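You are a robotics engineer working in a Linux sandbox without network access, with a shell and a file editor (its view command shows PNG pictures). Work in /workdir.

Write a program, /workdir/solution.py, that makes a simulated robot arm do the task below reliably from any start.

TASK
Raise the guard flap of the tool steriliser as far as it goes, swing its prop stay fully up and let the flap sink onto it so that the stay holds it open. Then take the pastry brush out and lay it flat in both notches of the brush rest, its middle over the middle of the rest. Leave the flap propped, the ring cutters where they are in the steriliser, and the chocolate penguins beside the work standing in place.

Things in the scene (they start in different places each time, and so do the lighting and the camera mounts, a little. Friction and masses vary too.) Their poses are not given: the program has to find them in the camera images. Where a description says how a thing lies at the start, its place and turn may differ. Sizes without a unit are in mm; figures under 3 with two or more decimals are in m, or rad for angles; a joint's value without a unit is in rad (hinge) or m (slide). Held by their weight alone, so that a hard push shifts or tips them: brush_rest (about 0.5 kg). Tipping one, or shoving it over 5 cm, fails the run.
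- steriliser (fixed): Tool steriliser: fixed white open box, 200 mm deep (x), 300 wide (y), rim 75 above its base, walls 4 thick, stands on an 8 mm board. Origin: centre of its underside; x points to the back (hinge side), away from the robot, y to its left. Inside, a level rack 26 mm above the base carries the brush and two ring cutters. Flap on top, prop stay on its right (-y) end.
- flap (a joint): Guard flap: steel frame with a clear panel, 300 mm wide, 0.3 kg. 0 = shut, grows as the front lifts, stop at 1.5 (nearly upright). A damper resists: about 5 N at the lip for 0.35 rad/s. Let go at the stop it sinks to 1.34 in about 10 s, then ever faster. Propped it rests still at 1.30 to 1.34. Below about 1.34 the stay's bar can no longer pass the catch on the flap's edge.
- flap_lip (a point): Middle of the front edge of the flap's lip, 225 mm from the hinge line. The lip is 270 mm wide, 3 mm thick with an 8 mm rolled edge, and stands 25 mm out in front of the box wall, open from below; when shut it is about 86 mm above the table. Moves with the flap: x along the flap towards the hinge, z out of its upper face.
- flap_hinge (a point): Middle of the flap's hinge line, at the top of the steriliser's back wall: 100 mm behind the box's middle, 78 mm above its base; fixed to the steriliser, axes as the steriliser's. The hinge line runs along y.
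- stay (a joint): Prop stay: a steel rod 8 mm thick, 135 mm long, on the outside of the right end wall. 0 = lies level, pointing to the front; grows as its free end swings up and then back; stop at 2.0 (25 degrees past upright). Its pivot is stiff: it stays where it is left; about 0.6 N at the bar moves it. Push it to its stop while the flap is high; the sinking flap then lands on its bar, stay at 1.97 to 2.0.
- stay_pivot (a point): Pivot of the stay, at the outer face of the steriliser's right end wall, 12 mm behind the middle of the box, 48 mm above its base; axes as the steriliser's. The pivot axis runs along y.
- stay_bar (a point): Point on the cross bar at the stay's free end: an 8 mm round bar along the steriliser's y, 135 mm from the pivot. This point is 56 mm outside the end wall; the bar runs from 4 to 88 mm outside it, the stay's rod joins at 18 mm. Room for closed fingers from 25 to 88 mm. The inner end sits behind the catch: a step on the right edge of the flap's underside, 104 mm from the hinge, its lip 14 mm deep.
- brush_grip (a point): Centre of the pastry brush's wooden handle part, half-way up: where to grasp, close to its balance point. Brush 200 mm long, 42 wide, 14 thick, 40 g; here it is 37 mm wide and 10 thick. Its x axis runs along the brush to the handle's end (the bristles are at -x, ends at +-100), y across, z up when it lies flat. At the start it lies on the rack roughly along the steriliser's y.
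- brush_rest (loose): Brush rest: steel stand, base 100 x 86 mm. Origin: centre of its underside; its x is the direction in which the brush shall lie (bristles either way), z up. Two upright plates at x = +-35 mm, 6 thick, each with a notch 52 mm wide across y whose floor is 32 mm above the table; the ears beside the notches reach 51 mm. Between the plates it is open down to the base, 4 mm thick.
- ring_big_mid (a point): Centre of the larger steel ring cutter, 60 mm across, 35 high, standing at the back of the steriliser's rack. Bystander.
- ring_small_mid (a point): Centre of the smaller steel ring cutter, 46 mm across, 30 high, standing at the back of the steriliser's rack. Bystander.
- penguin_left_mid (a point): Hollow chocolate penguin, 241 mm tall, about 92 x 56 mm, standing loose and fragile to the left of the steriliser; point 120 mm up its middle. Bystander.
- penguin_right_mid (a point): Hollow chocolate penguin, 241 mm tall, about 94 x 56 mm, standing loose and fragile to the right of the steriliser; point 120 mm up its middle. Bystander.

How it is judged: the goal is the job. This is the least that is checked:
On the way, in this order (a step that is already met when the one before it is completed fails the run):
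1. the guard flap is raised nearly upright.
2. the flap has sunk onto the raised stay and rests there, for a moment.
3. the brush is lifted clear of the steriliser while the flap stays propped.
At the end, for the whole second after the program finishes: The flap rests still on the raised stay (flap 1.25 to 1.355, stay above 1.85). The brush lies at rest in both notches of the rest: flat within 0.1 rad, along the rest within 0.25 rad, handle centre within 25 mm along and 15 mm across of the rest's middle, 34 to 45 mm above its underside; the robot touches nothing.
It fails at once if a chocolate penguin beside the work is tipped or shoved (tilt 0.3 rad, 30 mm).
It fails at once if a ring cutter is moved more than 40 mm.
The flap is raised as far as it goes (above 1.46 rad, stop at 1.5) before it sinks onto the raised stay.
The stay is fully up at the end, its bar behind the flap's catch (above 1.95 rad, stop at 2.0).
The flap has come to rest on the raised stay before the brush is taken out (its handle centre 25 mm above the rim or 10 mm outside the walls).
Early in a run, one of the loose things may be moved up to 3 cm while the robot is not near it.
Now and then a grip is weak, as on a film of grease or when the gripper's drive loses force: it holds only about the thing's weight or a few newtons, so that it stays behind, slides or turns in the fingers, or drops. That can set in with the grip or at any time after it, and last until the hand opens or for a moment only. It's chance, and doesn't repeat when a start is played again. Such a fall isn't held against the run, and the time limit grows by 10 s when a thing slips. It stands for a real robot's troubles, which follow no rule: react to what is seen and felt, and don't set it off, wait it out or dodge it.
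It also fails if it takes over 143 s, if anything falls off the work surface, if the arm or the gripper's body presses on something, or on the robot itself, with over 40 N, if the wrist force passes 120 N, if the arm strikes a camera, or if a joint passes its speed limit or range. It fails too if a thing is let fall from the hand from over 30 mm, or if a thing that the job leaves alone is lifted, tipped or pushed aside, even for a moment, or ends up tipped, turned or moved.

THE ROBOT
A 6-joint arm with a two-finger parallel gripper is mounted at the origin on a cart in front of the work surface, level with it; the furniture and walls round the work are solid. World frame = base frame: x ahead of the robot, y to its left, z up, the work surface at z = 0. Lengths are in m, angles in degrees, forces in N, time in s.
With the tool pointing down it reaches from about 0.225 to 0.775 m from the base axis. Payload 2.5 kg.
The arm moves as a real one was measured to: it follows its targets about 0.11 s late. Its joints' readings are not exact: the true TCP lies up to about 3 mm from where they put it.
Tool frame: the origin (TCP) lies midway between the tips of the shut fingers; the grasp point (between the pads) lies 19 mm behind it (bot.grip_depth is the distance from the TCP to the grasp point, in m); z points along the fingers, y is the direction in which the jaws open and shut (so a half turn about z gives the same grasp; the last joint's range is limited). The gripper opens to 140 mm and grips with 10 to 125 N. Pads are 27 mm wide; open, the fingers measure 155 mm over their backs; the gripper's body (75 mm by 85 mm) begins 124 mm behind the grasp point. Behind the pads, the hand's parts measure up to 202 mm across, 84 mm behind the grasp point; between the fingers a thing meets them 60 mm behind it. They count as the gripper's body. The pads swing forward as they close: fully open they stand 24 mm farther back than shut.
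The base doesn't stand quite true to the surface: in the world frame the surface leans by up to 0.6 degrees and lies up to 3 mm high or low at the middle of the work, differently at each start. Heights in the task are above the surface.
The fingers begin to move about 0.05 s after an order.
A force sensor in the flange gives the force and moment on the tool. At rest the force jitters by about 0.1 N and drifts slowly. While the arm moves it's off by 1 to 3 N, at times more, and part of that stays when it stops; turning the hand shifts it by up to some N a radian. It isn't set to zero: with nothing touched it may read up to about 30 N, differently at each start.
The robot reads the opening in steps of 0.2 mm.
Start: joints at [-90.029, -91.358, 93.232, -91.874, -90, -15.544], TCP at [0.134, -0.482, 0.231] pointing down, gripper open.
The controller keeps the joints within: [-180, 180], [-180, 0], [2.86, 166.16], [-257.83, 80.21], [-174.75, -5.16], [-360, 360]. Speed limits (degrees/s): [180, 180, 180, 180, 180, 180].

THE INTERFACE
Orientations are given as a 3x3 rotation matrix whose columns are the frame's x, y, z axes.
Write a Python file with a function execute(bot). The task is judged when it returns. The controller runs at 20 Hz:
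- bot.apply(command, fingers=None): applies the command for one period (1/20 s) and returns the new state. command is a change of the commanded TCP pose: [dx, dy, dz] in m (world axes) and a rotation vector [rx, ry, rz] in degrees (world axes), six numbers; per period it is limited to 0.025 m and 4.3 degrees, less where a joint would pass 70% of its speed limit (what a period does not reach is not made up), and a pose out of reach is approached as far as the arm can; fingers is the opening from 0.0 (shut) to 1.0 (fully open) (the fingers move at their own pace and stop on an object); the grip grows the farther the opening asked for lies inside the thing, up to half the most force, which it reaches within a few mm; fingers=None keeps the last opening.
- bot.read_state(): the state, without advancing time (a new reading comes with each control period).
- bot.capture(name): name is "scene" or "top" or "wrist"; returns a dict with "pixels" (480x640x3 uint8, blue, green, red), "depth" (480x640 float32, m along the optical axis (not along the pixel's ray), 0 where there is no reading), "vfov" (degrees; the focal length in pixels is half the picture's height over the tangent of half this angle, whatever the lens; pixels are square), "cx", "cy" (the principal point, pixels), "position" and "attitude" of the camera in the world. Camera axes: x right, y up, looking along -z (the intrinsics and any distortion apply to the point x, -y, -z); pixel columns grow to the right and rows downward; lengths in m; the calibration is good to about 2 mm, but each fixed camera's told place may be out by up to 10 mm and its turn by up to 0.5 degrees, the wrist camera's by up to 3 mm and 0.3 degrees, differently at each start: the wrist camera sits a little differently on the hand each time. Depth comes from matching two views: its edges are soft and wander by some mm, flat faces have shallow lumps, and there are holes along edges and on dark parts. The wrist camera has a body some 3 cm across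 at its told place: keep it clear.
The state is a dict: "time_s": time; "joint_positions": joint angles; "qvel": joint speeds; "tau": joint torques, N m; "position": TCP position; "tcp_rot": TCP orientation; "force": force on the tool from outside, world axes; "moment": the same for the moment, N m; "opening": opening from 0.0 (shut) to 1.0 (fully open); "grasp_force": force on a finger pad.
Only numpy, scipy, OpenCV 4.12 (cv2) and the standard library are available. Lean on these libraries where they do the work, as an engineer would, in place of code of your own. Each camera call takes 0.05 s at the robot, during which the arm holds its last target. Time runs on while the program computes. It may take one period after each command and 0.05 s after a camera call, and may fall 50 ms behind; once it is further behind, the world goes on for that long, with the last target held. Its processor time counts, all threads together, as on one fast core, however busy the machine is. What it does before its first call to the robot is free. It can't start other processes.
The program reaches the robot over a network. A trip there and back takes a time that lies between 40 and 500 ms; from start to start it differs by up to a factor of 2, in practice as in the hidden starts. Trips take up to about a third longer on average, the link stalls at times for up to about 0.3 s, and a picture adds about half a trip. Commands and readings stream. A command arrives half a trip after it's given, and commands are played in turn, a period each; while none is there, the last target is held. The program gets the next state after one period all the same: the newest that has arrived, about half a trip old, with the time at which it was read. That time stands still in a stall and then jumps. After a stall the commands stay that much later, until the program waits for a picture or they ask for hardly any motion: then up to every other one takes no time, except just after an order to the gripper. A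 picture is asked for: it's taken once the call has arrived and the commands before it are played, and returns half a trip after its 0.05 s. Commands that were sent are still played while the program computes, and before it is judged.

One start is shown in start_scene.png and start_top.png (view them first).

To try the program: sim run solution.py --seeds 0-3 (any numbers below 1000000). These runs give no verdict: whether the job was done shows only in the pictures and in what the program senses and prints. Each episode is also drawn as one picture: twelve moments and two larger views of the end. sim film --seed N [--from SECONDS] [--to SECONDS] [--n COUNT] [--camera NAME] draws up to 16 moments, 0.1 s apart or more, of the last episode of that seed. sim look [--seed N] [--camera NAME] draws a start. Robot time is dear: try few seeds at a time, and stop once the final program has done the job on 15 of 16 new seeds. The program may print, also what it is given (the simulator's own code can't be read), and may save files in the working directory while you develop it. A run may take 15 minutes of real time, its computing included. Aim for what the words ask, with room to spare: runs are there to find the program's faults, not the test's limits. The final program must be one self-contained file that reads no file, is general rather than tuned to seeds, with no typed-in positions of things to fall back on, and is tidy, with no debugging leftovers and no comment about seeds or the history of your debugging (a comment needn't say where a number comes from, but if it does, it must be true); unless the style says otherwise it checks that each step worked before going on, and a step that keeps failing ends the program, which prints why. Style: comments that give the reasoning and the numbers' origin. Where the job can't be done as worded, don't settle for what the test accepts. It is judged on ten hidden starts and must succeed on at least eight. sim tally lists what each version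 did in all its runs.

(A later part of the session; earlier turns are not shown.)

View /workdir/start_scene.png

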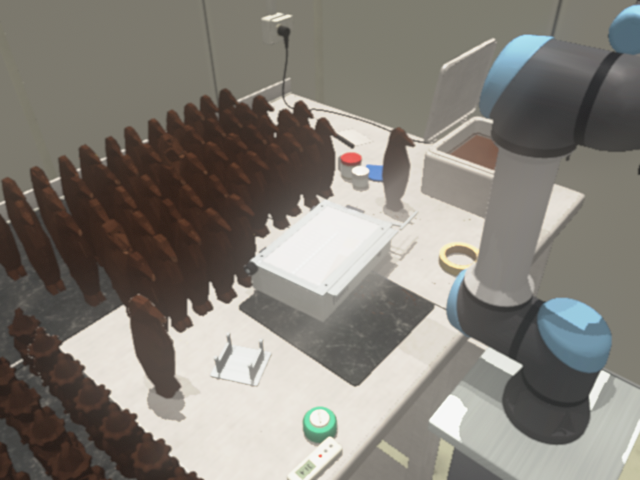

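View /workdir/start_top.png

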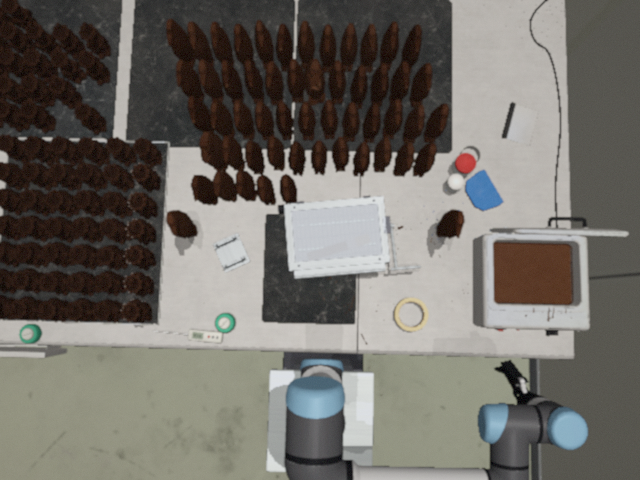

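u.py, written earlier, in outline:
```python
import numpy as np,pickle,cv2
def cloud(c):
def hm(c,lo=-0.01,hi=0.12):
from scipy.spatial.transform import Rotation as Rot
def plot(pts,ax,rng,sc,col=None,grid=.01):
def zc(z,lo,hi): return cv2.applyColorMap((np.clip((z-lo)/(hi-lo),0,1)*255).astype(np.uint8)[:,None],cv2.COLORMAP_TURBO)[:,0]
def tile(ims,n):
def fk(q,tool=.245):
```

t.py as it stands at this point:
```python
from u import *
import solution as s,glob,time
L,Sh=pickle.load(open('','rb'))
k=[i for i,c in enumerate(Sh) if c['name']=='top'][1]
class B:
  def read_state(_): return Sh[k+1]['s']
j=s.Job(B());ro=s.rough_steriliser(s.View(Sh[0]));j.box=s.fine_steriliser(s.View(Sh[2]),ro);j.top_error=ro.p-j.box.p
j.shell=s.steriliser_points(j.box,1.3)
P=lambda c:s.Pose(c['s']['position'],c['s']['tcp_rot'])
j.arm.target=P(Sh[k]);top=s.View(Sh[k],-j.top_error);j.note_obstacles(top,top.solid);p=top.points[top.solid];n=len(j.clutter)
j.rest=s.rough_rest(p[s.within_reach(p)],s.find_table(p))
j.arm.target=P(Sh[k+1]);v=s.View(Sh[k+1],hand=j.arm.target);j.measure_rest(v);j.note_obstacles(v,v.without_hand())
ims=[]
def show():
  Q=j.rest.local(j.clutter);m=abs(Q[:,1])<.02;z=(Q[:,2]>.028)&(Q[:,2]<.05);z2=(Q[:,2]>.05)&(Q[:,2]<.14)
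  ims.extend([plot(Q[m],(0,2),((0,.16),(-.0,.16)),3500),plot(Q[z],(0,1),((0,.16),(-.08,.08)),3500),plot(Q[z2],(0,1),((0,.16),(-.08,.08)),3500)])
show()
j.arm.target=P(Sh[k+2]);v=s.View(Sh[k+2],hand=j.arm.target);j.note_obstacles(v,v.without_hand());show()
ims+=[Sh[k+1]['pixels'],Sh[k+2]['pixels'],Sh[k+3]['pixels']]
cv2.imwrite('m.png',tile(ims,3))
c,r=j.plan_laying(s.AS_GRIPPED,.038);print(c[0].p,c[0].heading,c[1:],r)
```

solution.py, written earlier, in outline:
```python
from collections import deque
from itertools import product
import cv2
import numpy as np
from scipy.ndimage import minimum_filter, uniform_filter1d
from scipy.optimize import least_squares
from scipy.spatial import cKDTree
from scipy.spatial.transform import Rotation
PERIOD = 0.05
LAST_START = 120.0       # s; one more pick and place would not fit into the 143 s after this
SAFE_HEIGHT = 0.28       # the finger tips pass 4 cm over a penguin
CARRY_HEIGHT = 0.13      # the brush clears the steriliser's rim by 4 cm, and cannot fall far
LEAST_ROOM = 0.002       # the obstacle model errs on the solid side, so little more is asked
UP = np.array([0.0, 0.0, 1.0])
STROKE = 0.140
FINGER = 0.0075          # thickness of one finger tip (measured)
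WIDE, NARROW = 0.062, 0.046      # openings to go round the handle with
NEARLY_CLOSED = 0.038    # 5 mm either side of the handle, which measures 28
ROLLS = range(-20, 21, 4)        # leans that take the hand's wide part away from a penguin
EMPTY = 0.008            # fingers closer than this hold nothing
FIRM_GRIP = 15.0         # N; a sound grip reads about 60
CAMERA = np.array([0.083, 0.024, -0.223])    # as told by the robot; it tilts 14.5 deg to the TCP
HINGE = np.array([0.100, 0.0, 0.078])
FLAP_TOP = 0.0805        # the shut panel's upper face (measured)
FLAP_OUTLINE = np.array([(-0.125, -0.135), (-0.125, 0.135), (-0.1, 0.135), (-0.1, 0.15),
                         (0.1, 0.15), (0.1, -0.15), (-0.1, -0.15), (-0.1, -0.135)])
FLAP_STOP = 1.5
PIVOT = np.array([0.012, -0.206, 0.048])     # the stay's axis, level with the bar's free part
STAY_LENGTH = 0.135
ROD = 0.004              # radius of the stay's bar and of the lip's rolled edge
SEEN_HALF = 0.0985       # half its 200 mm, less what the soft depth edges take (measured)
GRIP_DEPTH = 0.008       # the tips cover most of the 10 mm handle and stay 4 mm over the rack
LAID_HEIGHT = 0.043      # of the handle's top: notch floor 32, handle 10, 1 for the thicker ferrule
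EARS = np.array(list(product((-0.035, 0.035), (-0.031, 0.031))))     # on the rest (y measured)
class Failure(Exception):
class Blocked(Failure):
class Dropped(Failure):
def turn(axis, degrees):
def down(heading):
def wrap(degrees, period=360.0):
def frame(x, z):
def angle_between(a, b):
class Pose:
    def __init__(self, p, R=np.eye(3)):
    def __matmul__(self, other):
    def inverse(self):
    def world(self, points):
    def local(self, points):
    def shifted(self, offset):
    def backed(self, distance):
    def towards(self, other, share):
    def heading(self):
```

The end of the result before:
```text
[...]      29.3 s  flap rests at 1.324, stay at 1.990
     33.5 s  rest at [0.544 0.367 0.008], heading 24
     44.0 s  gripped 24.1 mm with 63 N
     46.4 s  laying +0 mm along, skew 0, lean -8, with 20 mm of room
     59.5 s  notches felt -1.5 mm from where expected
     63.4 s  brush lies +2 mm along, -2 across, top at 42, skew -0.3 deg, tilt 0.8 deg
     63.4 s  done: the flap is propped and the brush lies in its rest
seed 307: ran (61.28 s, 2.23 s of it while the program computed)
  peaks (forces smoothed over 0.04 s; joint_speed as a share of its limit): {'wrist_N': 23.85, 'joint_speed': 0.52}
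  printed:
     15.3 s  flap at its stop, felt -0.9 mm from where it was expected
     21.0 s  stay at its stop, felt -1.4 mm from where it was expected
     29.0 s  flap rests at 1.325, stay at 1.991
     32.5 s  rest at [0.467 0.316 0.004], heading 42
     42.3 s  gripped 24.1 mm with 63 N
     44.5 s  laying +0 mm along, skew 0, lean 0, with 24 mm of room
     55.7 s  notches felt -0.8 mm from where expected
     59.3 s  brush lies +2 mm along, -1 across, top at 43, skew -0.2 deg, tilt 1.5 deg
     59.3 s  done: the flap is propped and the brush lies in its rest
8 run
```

```bash
cd /workdir; cat solution.py wrap.txt > dev.py; sim run dev.py --seeds 302 | tee o.txt; f=$(grep -o 'd/r_[0-9]*.pk' o.txt)
cat > t.py <<E
from u import *
import solution as s,glob,time
L,Sh=pickle.load(open('$f','rb'))
k=[i for i,c in enumerate(Sh) if c['name']=='top'][1]
class B:
  def read_state(_): return Sh[k+1]['s']
j=s.Job(B());ro=s.rough_steriliser(s.View(Sh[0]));j.box=s.fine_steriliser(s.View(Sh[2]),ro);j.top_error=ro.p-j.box.p
j.shell=s.steriliser_points(j.box,1.3)
P=lambda c:s.Pose(c['s']['position'],c['s']['tcp_rot'])
j.arm.target=P(Sh[k]);top=s.View(Sh[k],-j.top_error);j.note_obstacles(top,top.solid);p=top.points[top.solid];n=len(j.clutter)
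j.rest=s.rough_rest(p[s.within_reach(p)],s.find_table(p))
ims=[]
def show():
  Q=j.rest.local(np.vstack([j.clutter,j.shell]));Q=Q[np.argsort(Q[:,2])];m=abs(Q[:,0])<.03
  ims.extend([plot(Q,(0,1),((-.2,.2),(-.2,.2)),1600,zc(Q[:,2],0,.26)),plot(Q[m],(1,2),((-.2,.2),(0,.3)),1600)])
show()
j.arm.target=P(Sh[k+1]);v=s.View(Sh[k+1],hand=j.arm.target);j.measure_rest(v);j.note_obstacles(v,v.without_hand())
show()
ims+=[Sh[k+1]['pixels'],Sh[k]['pixels']]
cv2.imwrite('m.png',tile(ims,2))
c,r=j.plan_laying(s.AS_GRIPPED,.038);print(c[0].p,c[0].heading,c[1:],r)
E
python3 t.py
```

View /workdir/m.png

```text
seed 302: ran (34.96 s, 1.19 s of it while the program computed)
  peaks (forces smoothed over 0.04 s; joint_speed as a share of its limit): {'wrist_N': 19.9, 'joint_speed': 0.57}
  printed:
     15.4 s  flap at its stop, felt -0.6 mm from where it was expected
     21.4 s  stay at its stop, felt -1.3 mm from where it was expected
     28.3 s  flap rests at 1.333, stay at 1.997
     31.9 s  rest at [0.531 0.316 0.002], heading 26
     31.9 s  no slanted look: there is no free way for the hand
     31.9 s  giving up: the rest stands too close to other things
    d/r_35303.pk
seed 302 drawn, picture: /workdir/pics/film_46_302.png
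1 run
[0.    0.    0.043] 0.0 (0, -8) -0.0040120242029117155
```

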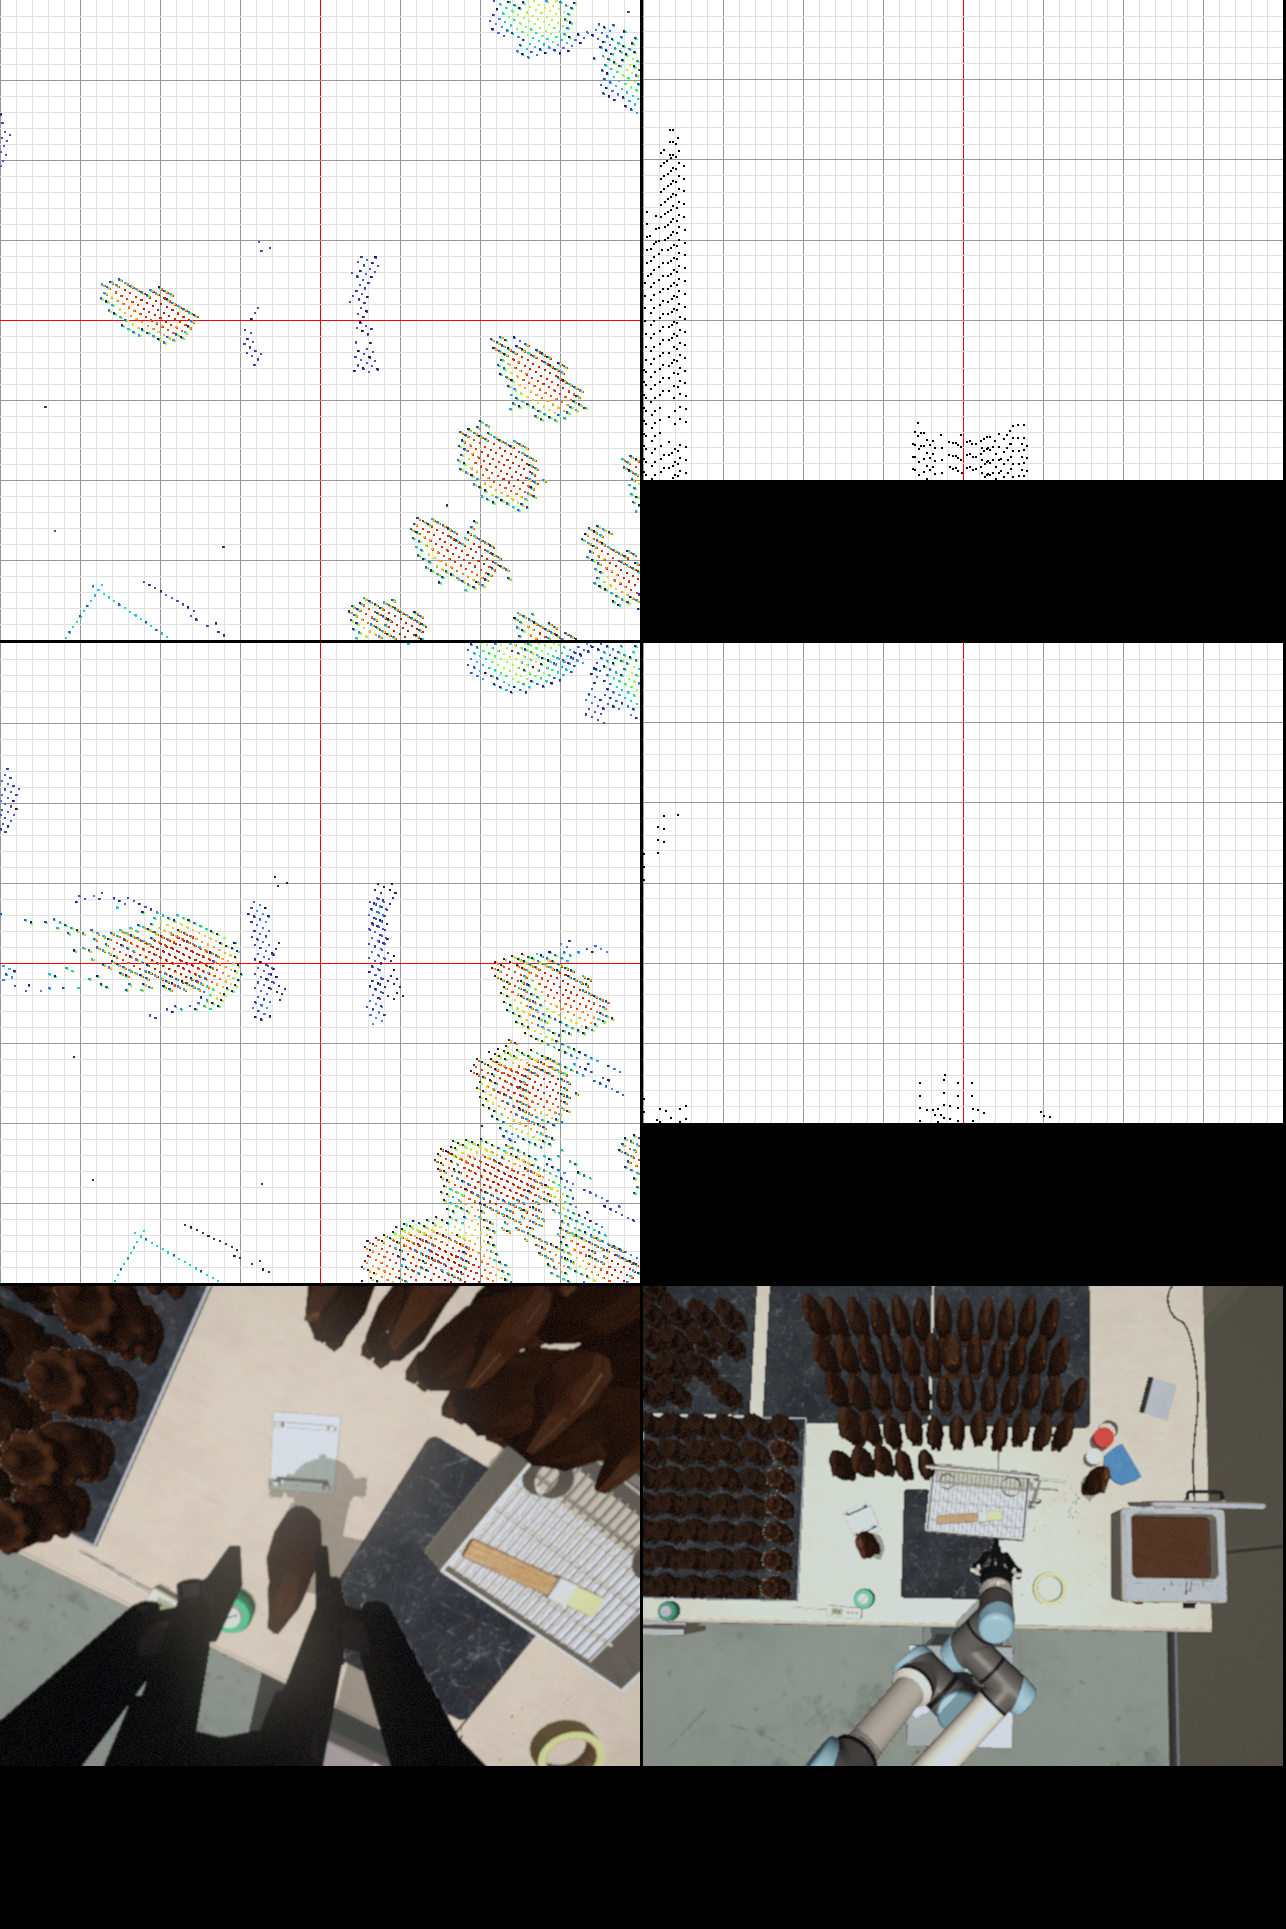

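```bash
cd /workdir; sim look --seed 302 --camera scene | tee l.txt; python3 -c "
from u import *
L,Sh=pickle.load(open('d/r_35303.pk','rb'))
T=[c for c in Sh if c['name']=='top']
z=lambda i,a,b,c,d,k:cv2.resize(i[a:b,c:d],None,fx=k,fy=k,interpolation=2)
sc=cv2.imread(open('l.txt').read().split()[-1])
cv2.imwrite('m.png',tile([z(T[0]['pixels'],160,340,140,320,3.4),z(T[1]['pixels'],160,340,140,320,3.4),z(sc,240,440,120,320,3)],3))"
```

View /workdir/m.png

```text
picture: /workdir/pics/look_33.png
```

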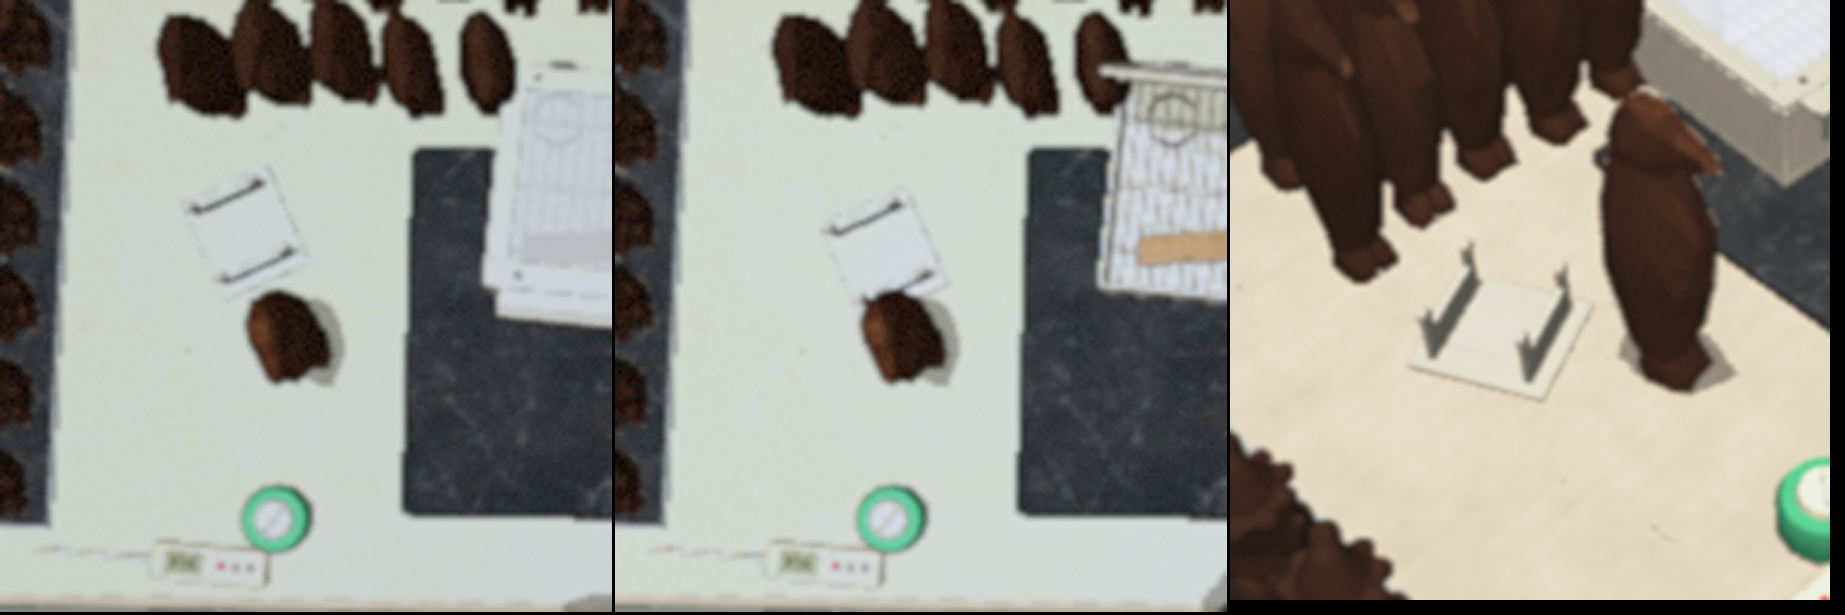

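```bash
cd /workdir; sim run solution.py --seeds 308-315 | grep -v drawn; ls pics | grep -E '_3[01][0-9]\.png'
```

```text
seed 308: ran (76.23 s, 1.88 s of it while the program computed)
  peaks (forces smoothed over 0.04 s; joint_speed as a share of its limit): {'wrist_N': 30.89, 'joint_speed': 0.53}
  printed:
     16.6 s  flap at its stop, felt -0.6 mm from where it was expected
     22.2 s  stay at its stop, felt -2.0 mm from where it was expected
     40.5 s  flap rests at 1.302, stay at 1.965
     44.6 s  rest at [ 0.475  0.335 -0.001], heading 33
     55.2 s  gripped 23.9 mm with 63 N
     57.7 s  laying +0 mm along, skew 0, lean 0, with 40 mm of room
     69.9 s  notches felt -0.6 mm from where expected
     73.9 s  brush lies +2 mm along, -1 across, top at 42, skew +0.0 deg, tilt 0.9 deg
     73.9 s  done: the flap is propped and the brush lies in its rest
seed 309: ran (73.57 s, 1.98 s of it while the program computed)
  peaks (forces smoothed over 0.04 s; joint_speed as a share of its limit): {'wrist_N': 28.55, 'joint_speed': 0.52}
  printed:
     15.6 s  flap at its stop, felt -0.8 mm from where it was expected
     21.4 s  stay at its stop, felt -1.6 mm from where it was expected
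     38.5 s  flap rests at 1.307, stay at 1.974
     42.7 s  rest at [0.511 0.37  0.003], heading 44
     53.3 s  gripped 23.9 mm with 63 N
     55.6 s  laying +0 mm along, skew 0, lean -4, with 19 mm of room
     67.5 s  notches felt -1.0 mm from where expected
     71.4 s  brush lies -0 mm along, -0 across, top at 42, skew +0.1 deg, tilt 1.0 deg
     71.4 s  done: the flap is propped and the brush lies in its rest
seed 310: ran (67.72 s, 1.53 s of it while the program computed)
  peaks (forces smoothed over 0.04 s; joint_speed as a share of its limit): {'wrist_N': 27.55, 'joint_speed': 0.47}
  printed:
     16.4 s  flap at its stop, felt -0.7 mm from where it was expected
     22.4 s  stay at its stop, felt -1.5 mm from where it was expected
     30.4 s  flap rests at 1.326, stay at 1.984
     35.1 s  rest at [ 0.561  0.423 -0.005], heading 50
     45.6 s  gripped 24.1 mm with 63 N
     48.1 s  laying +0 mm along, skew 0, lean 0, with 23 mm of room
     61.3 s  notches felt -0.1 mm from where expected
     65.4 s  brush lies +1 mm along, -1 across, top at 42, skew +1.0 deg, tilt 1.1 deg
     65.4 s  done: the flap is propped and the brush lies in its rest
seed 311: ran (66.56 s, 1.44 s of it while the program computed)
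  peaks (forces smoothed over 0.04 s; joint_speed as a share of its limit): {'wrist_N': 29.22, 'joint_speed': 0.53}
  printed:
     16.7 s  flap at its stop, felt -0.5 mm from where it was expected
     22.4 s  stay at its stop, felt -1.6 mm from where it was expected
     30.3 s  flap rests at 1.329, stay at 1.990
     34.8 s  rest at [ 0.438  0.418 -0.002], heading 36
     45.4 s  gripped 24.2 mm with 63 N
     47.9 s  laying +0 mm along, skew 0, lean 0, with 40 mm of room
     59.9 s  notches felt -0.6 mm from where expected
     64.1 s  brush lies +2 mm along, +1 across, top at 42, skew +0.9 deg, tilt 0.9 deg
     64.1 s  done: the flap is propped and the brush lies in its rest
seed 312: ran (80.41 s, 2.13 s of it while the program computed)
  peaks (forces smoothed over 0.04 s; joint_speed as a share of its limit): {'wrist_N': 33.79, 'joint_speed': 0.52}
  printed:
     16.8 s  flap at its stop, felt -1.1 mm from where it was expected
     23.3 s  stay at its stop, felt -1.1 mm from where it was expected
     40.8 s  flap rests at 1.294, stay at 1.956
     45.1 s  rest at [ 0.526  0.327 -0.002], heading 39
     58.9 s  gripped 23.9 mm with 63 N
     61.3 s  laying -12 mm along, skew -9, lean 0, with 6 mm of room
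     73.8 s  notches felt -0.2 mm from where expected
     78.0 s  brush lies -10 mm along, -1 across, top at 43, skew -8.6 deg, tilt 1.1 deg
     78.0 s  done: the flap is propped and the brush lies in its rest
seed 313: ran (61.6 s, 1.64 s of it while the program computed)
  peaks (forces smoothed over 0.04 s; joint_speed as a share of its limit): {'wrist_N': 20.69, 'joint_speed': 0.55}
  printed:
     15.5 s  flap at its stop, felt -1.2 mm from where it was expected
     20.9 s  stay at its stop, felt -1.9 mm from where it was expected
     29.4 s  flap rests at 1.328, stay at 1.987
     32.9 s  rest at [ 0.46   0.291 -0.003], heading 51
     42.5 s  gripped 23.9 mm with 63 N
     44.8 s  laying +0 mm along, skew 0, lean 0, with 33 mm of room
     55.7 s  notches felt +0.7 mm from where expected
     59.5 s  brush lies -0 mm along, +0 across, top at 43, skew -0.0 deg, tilt 0.9 deg
     59.5 s  done: the flap is propped and the brush lies in its rest
seed 314: ran (69.01 s, 1.96 s of it while the program computed)
  peaks (forces smoothed over 0.04 s; joint_speed as a share of its limit): {'wrist_N': 19.26, 'joint_speed': 0.5}
  printed:
     14.6 s  flap at its stop, felt -1.7 mm from where it was expected
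     20.4 s  stay at its stop, felt -1.0 mm from where it was expected
     37.0 s  flap rests at 1.297, stay at 1.961
     40.4 s  rest at [0.428 0.306 0.003], heading 35
     50.0 s  gripped 23.7 mm with 62 N
     52.2 s  laying +0 mm along, skew 0, lean 0, with 33 mm of room
     63.5 s  notches felt -1.4 mm from where expected
     67.1 s  brush lies +2 mm along, -1 across, top at 42, skew +0.5 deg, tilt 0.9 deg
     67.1 s  done: the flap is propped and the brush lies in its rest
seed 315: ran (73.18 s, 2.77 s of it while the program computed)
  peaks (forces smoothed over 0.04 s; joint_speed as a share of its limit): {'wrist_N': 24.95, 'joint_speed': 0.5}
  printed:
     15.9 s  flap at its stop, felt -0.6 mm from where it was expected
     21.9 s  stay at its stop, felt -0.3 mm from where it was expected
     38.1 s  flap rests at 1.300, stay at 1.975
     42.0 s  rest at [0.555 0.371 0.001], heading 50
     52.9 s  gripped 24.1 mm with 63 N
     55.3 s  laying +0 mm along, skew 0, lean 0, with 19 mm of room
     67.1 s  notches felt +0.9 mm from where expected
     71.0 s  brush lies +0 mm along, -1 across, top at 43, skew +0.7 deg, tilt 0.8 deg
     71.0 s  done: the flap is propped and the brush lies in its rest
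8 run
film_45_300.png
film_45_301.png
film_45_302.png
film_45_303.png
film_45_304.png
film_45_305.png
film_45_306.png
film_45_307.png
film_46_302.png
film_54_308.png
film_54_309.png
film_54_310.png
film_54_311.png
film_54_312.png
film_54_313.png
film_54_314.png
film_54_315.png
```

```bash
cd /workdir; python3 -c "
from u import *
F=[f'pics/film_45_{i}.png' for i in range(300,308)]+[f'pics/film_54_{i}.png' for i in range(308,316)]
ims=[]
for f in F:
  i=cv2.imread(f);a=cv2.resize(np.hstack([i[700:1000,130:480],i[760:1060,720:1100]]),None,fx=.75,fy=.75,interpolation=3);cv2.putText(a,f[-7:-4],(3,18),0,.6,(0,0,255),2);ims.append(a)
cv2.imwrite('m.png',tile(ims,4))"; sim film --seed 312 --from 62 --to 77 --n 12 --camera wrist | tee l.txt; cp $(grep -o '/workdir/pics/[^ ]*png' l.txt | tail -1) n.png; sim tally | tail -8; python3 -m pyflakes solution.py 2>&1 | head -3; grep -n "seed\|open(\|pickle" solution.py; sed -n 1,55p solution.py
```

View /workdir/m.png

View /workdir/n.png

```text
picture: /workdir/pics/part_0_312.png
version 13, solution.py: 8 runs, on seeds 100-107; peak wrist force 42 N, highest fall 44 mm, largest shift of a thing to be left alone 0 mm
version 14, dev.py: 1 runs, on seeds 102; peak wrist force 45 N, highest fall 0 mm, largest shift of a thing to be left alone 0 mm
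version 15, dev.py: 1 runs, on seeds 102; peak wrist force 22 N, highest fall 0 mm, largest shift of a thing to be left alone 0 mm
version 16, solution.py: 9 runs, on seeds 102,200-207; peak wrist force 29 N, highest fall 0 mm, largest shift of a thing to be left alone 0 mm
version 17, dev.py: 1 runs, on seeds 206; peak wrist force 21 N, highest fall 0 mm, largest shift of a thing to be left alone 0 mm
version 18, solution.py: 1 runs, on seeds 206; peak wrist force 21 N, highest fall 0 mm, largest shift of a thing to be left alone 0 mm
version 19, solution.py as it stands: 16 runs, on seeds 300-315; peak wrist force 34 N, highest fall 0 mm, largest shift of a thing to be left alone 0 mm
version 20, dev.py: 1 runs, on seeds 302; peak wrist force 20 N, highest fall 0 mm, largest shift of a thing to be left alone 0 mm
"""Prop the steriliser's flap on its stay, then move the pastry brush to its rest.

The flap and the stay are pushed with the back of the shut fingers, so they need no grip, and
both stops are found by force. The brush is gripped from above, carried low, and looked at after
every step; wherever it ends up after a slip, it is found and picked up again.

Lengths are in m, hinge angles in rad, hand angles in degrees. Sizes are those of the task's
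description unless they are marked as measured (in the wrist camera's depth pictures).
"""
from collections import deque
from itertools import product

import cv2
import numpy as np
from scipy.ndimage import minimum_filter, uniform_filter1d
from scipy.optimize import least_squares
from scipy.spatial import cKDTree
from scipy.spatial.transform import Rotation

PERIOD = 0.05
LAST_START = 120.0       # s; one more pick and place would not fit into the 143 s after this
SAFE_HEIGHT = 0.28       # the finger tips pass 4 cm over a penguin
CARRY_HEIGHT = 0.13      # the brush clears the steriliser's rim by 4 cm, and cannot fall far
LEAST_ROOM = 0.002       # the obstacle model errs on the solid side, so little more is asked
UP = np.array([0.0, 0.0, 1.0])

# The hand, in the tool frame.
STROKE = 0.140
FINGER = 0.0075          # thickness of one finger tip (measured)
WIDE, NARROW = 0.062, 0.046      # openings to go round the handle with
NEARLY_CLOSED = 0.038    # 5 mm either side of the handle, which measures 28
ROLLS = range(-20, 21, 4)        # leans that take the hand's wide part away from a penguin
EMPTY = 0.008            # fingers closer than this hold nothing
FIRM_GRIP = 15.0         # N; a sound grip reads about 60
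CAMERA = np.array([0.083, 0.024, -0.223])    # as told by the robot; it tilts 14.5 deg to the TCP

# The steriliser, in its own frame.
HINGE = np.array([0.100, 0.0, 0.078])
FLAP_TOP = 0.0805        # the shut panel's upper face (measured)
FLAP_OUTLINE = np.array([(-0.125, -0.135), (-0.125, 0.135), (-0.1, 0.135), (-0.1, 0.15),
                         (0.1, 0.15), (0.1, -0.15), (-0.1, -0.15), (-0.1, -0.135)])
FLAP_STOP = 1.5
PIVOT = np.array([0.012, -0.206, 0.048])     # the stay's axis, level with the bar's free part
STAY_LENGTH = 0.135
ROD = 0.004              # radius of the stay's bar and of the lip's rolled edge

# The brush's frame sits on the handle's upper face, half-way along, x towards the handle's end.
SEEN_HALF = 0.0985       # half its 200 mm, less what the soft depth edges take (measured)
GRIP_DEPTH = 0.008       # the tips cover most of the 10 mm handle and stay 4 mm over the rack
LAID_HEIGHT = 0.043      # of the handle's top: notch floor 32, handle 10, 1 for the thicker ferrule
EARS = np.array(list(product((-0.035, 0.035), (-0.031, 0.031))))     # on the rest (y measured)


class Failure(Exception):
    """A step did not work."""
```

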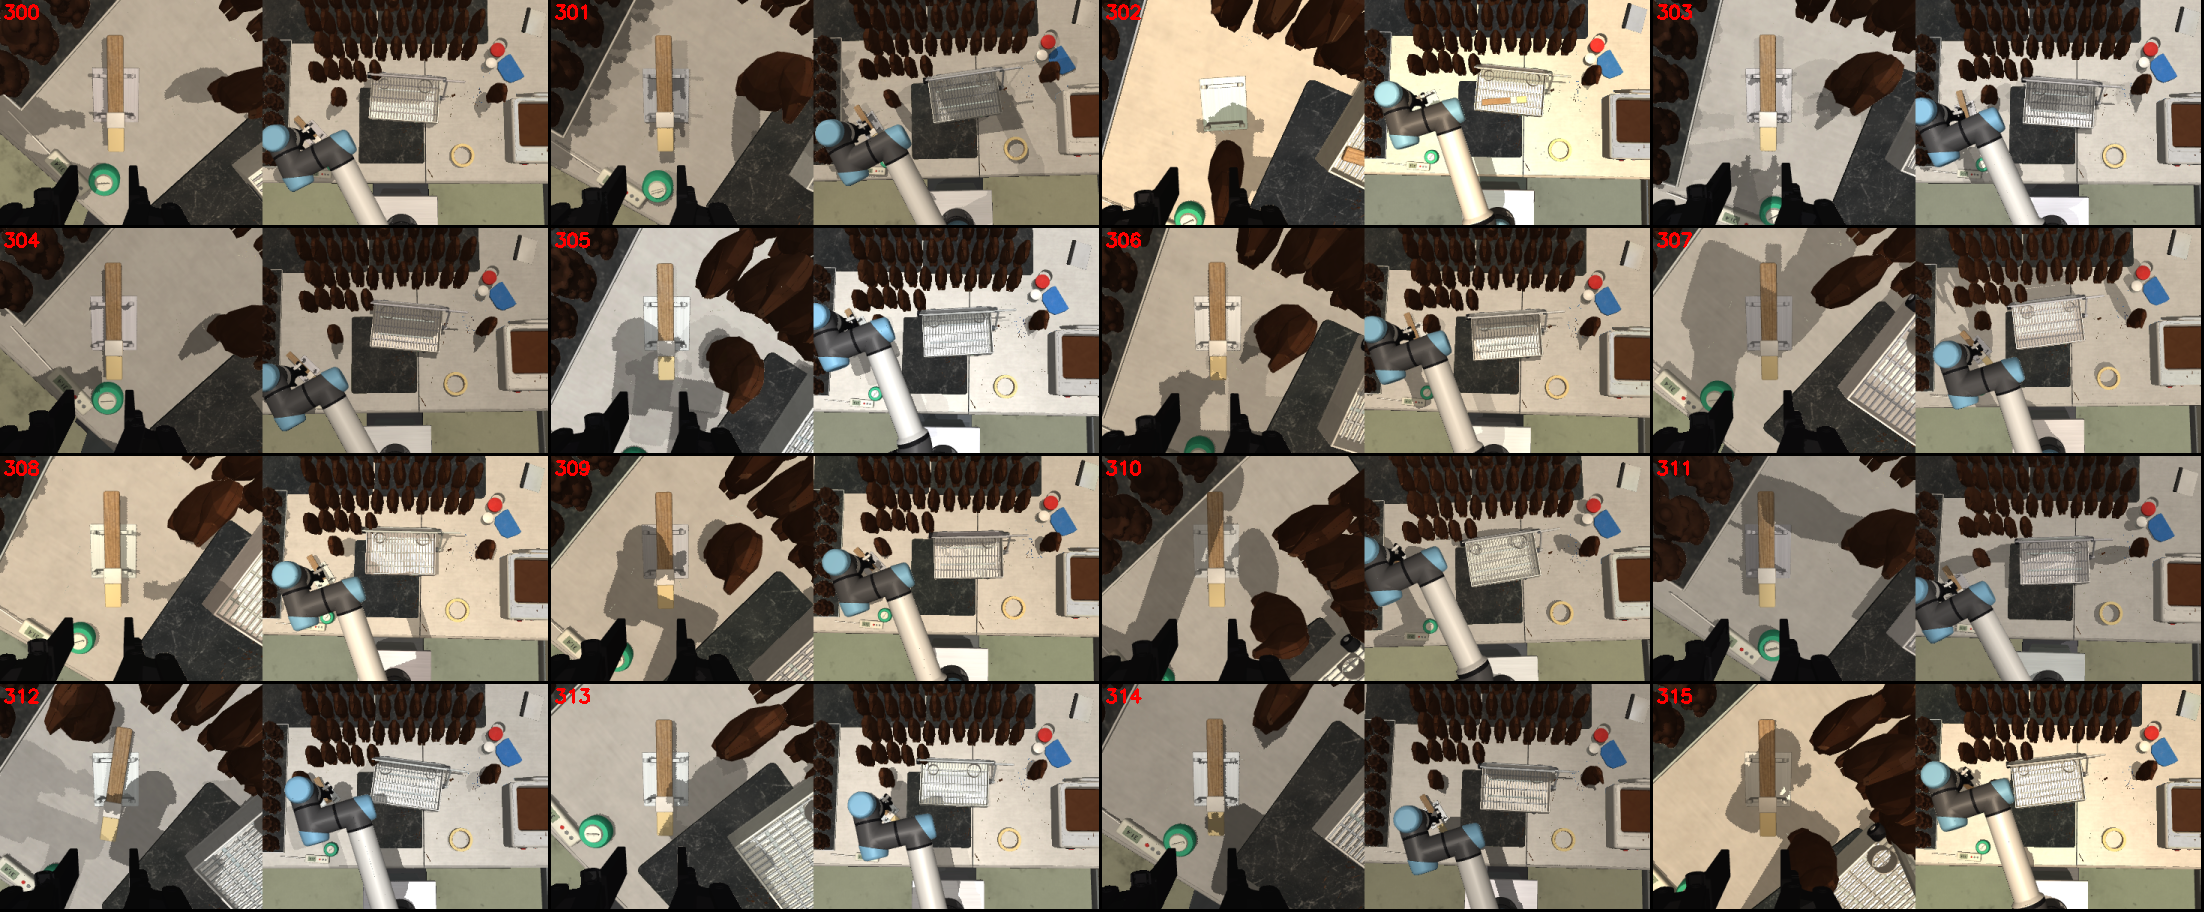

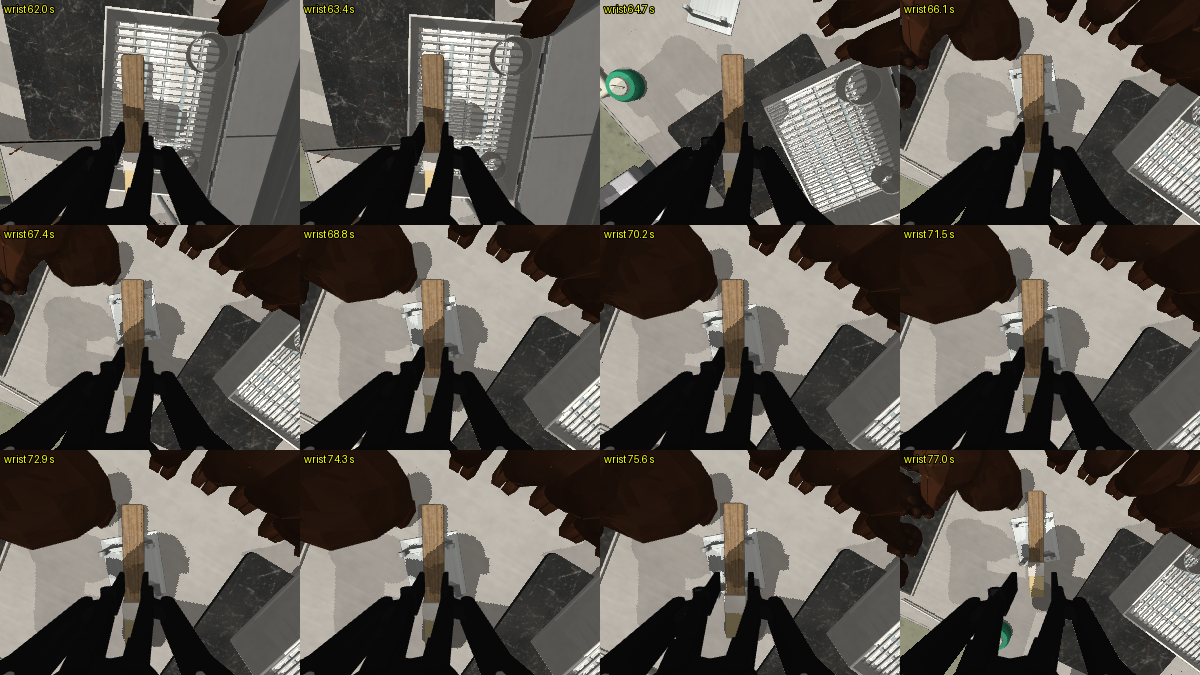

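```bash
cd /workdir; sim tally; rm -rf d __pycache__ a.py dev*.py ed.py p0.py p1.py t.py u.py inj.txt wrap.txt l.txt o.txt m.png n.png; ls
```

```text
versions 1-8: 12 runs
version 9, dev_shift.py: 1 runs, on seeds 8; peak wrist force 63 N, highest fall 0 mm, largest shift of a thing to be left alone 0 mm
version 10, dev_rim.py: 1 runs, on seeds 11; peak wrist force 31 N, highest fall 24 mm, largest shift of a thing to be left alone 0 mm
version 11, dev_near.py: 1 runs, on seeds 27; peak wrist force 19 N, highest fall 56 mm, largest shift of a thing to be left alone 0 mm
version 12, solution.py: 1 runs, on seeds 8; peak wrist force 26 N, highest fall 0 mm, largest shift of a thing to be left alone 0 mm
version 13, solution.py: 8 runs, on seeds 100-107; peak wrist force 42 N, highest fall 44 mm, largest shift of a thing to be left alone 0 mm
version 14, dev.py: 1 runs, on seeds 102; peak wrist force 45 N, highest fall 0 mm, largest shift of a thing to be left alone 0 mm
version 15, dev.py: 1 runs, on seeds 102; peak wrist force 22 N, highest fall 0 mm, largest shift of a thing to be left alone 0 mm
version 16, solution.py: 9 runs, on seeds 102,200-207; peak wrist force 29 N, highest fall 0 mm, largest shift of a thing to be left alone 0 mm
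version 17, dev.py: 1 runs, on seeds 206; peak wrist force 21 N, highest fall 0 mm, largest shift of a thing to be left alone 0 mm
version 18, solution.py: 1 runs, on seeds 206; peak wrist force 21 N, highest fall 0 mm, largest shift of a thing to be left alone 0 mm
version 19, solution.py as it stands: 16 runs, on seeds 300-315; peak wrist force 34 N, highest fall 0 mm, largest shift of a thing to be left alone 0 mm
version 20, dev.py: 1 runs, on seeds 302; peak wrist force 20 N, highest fall 0 mm, largest shift of a thing to be left alone 0 mm
pics
solution.py
start_scene.png
start_top.png
```

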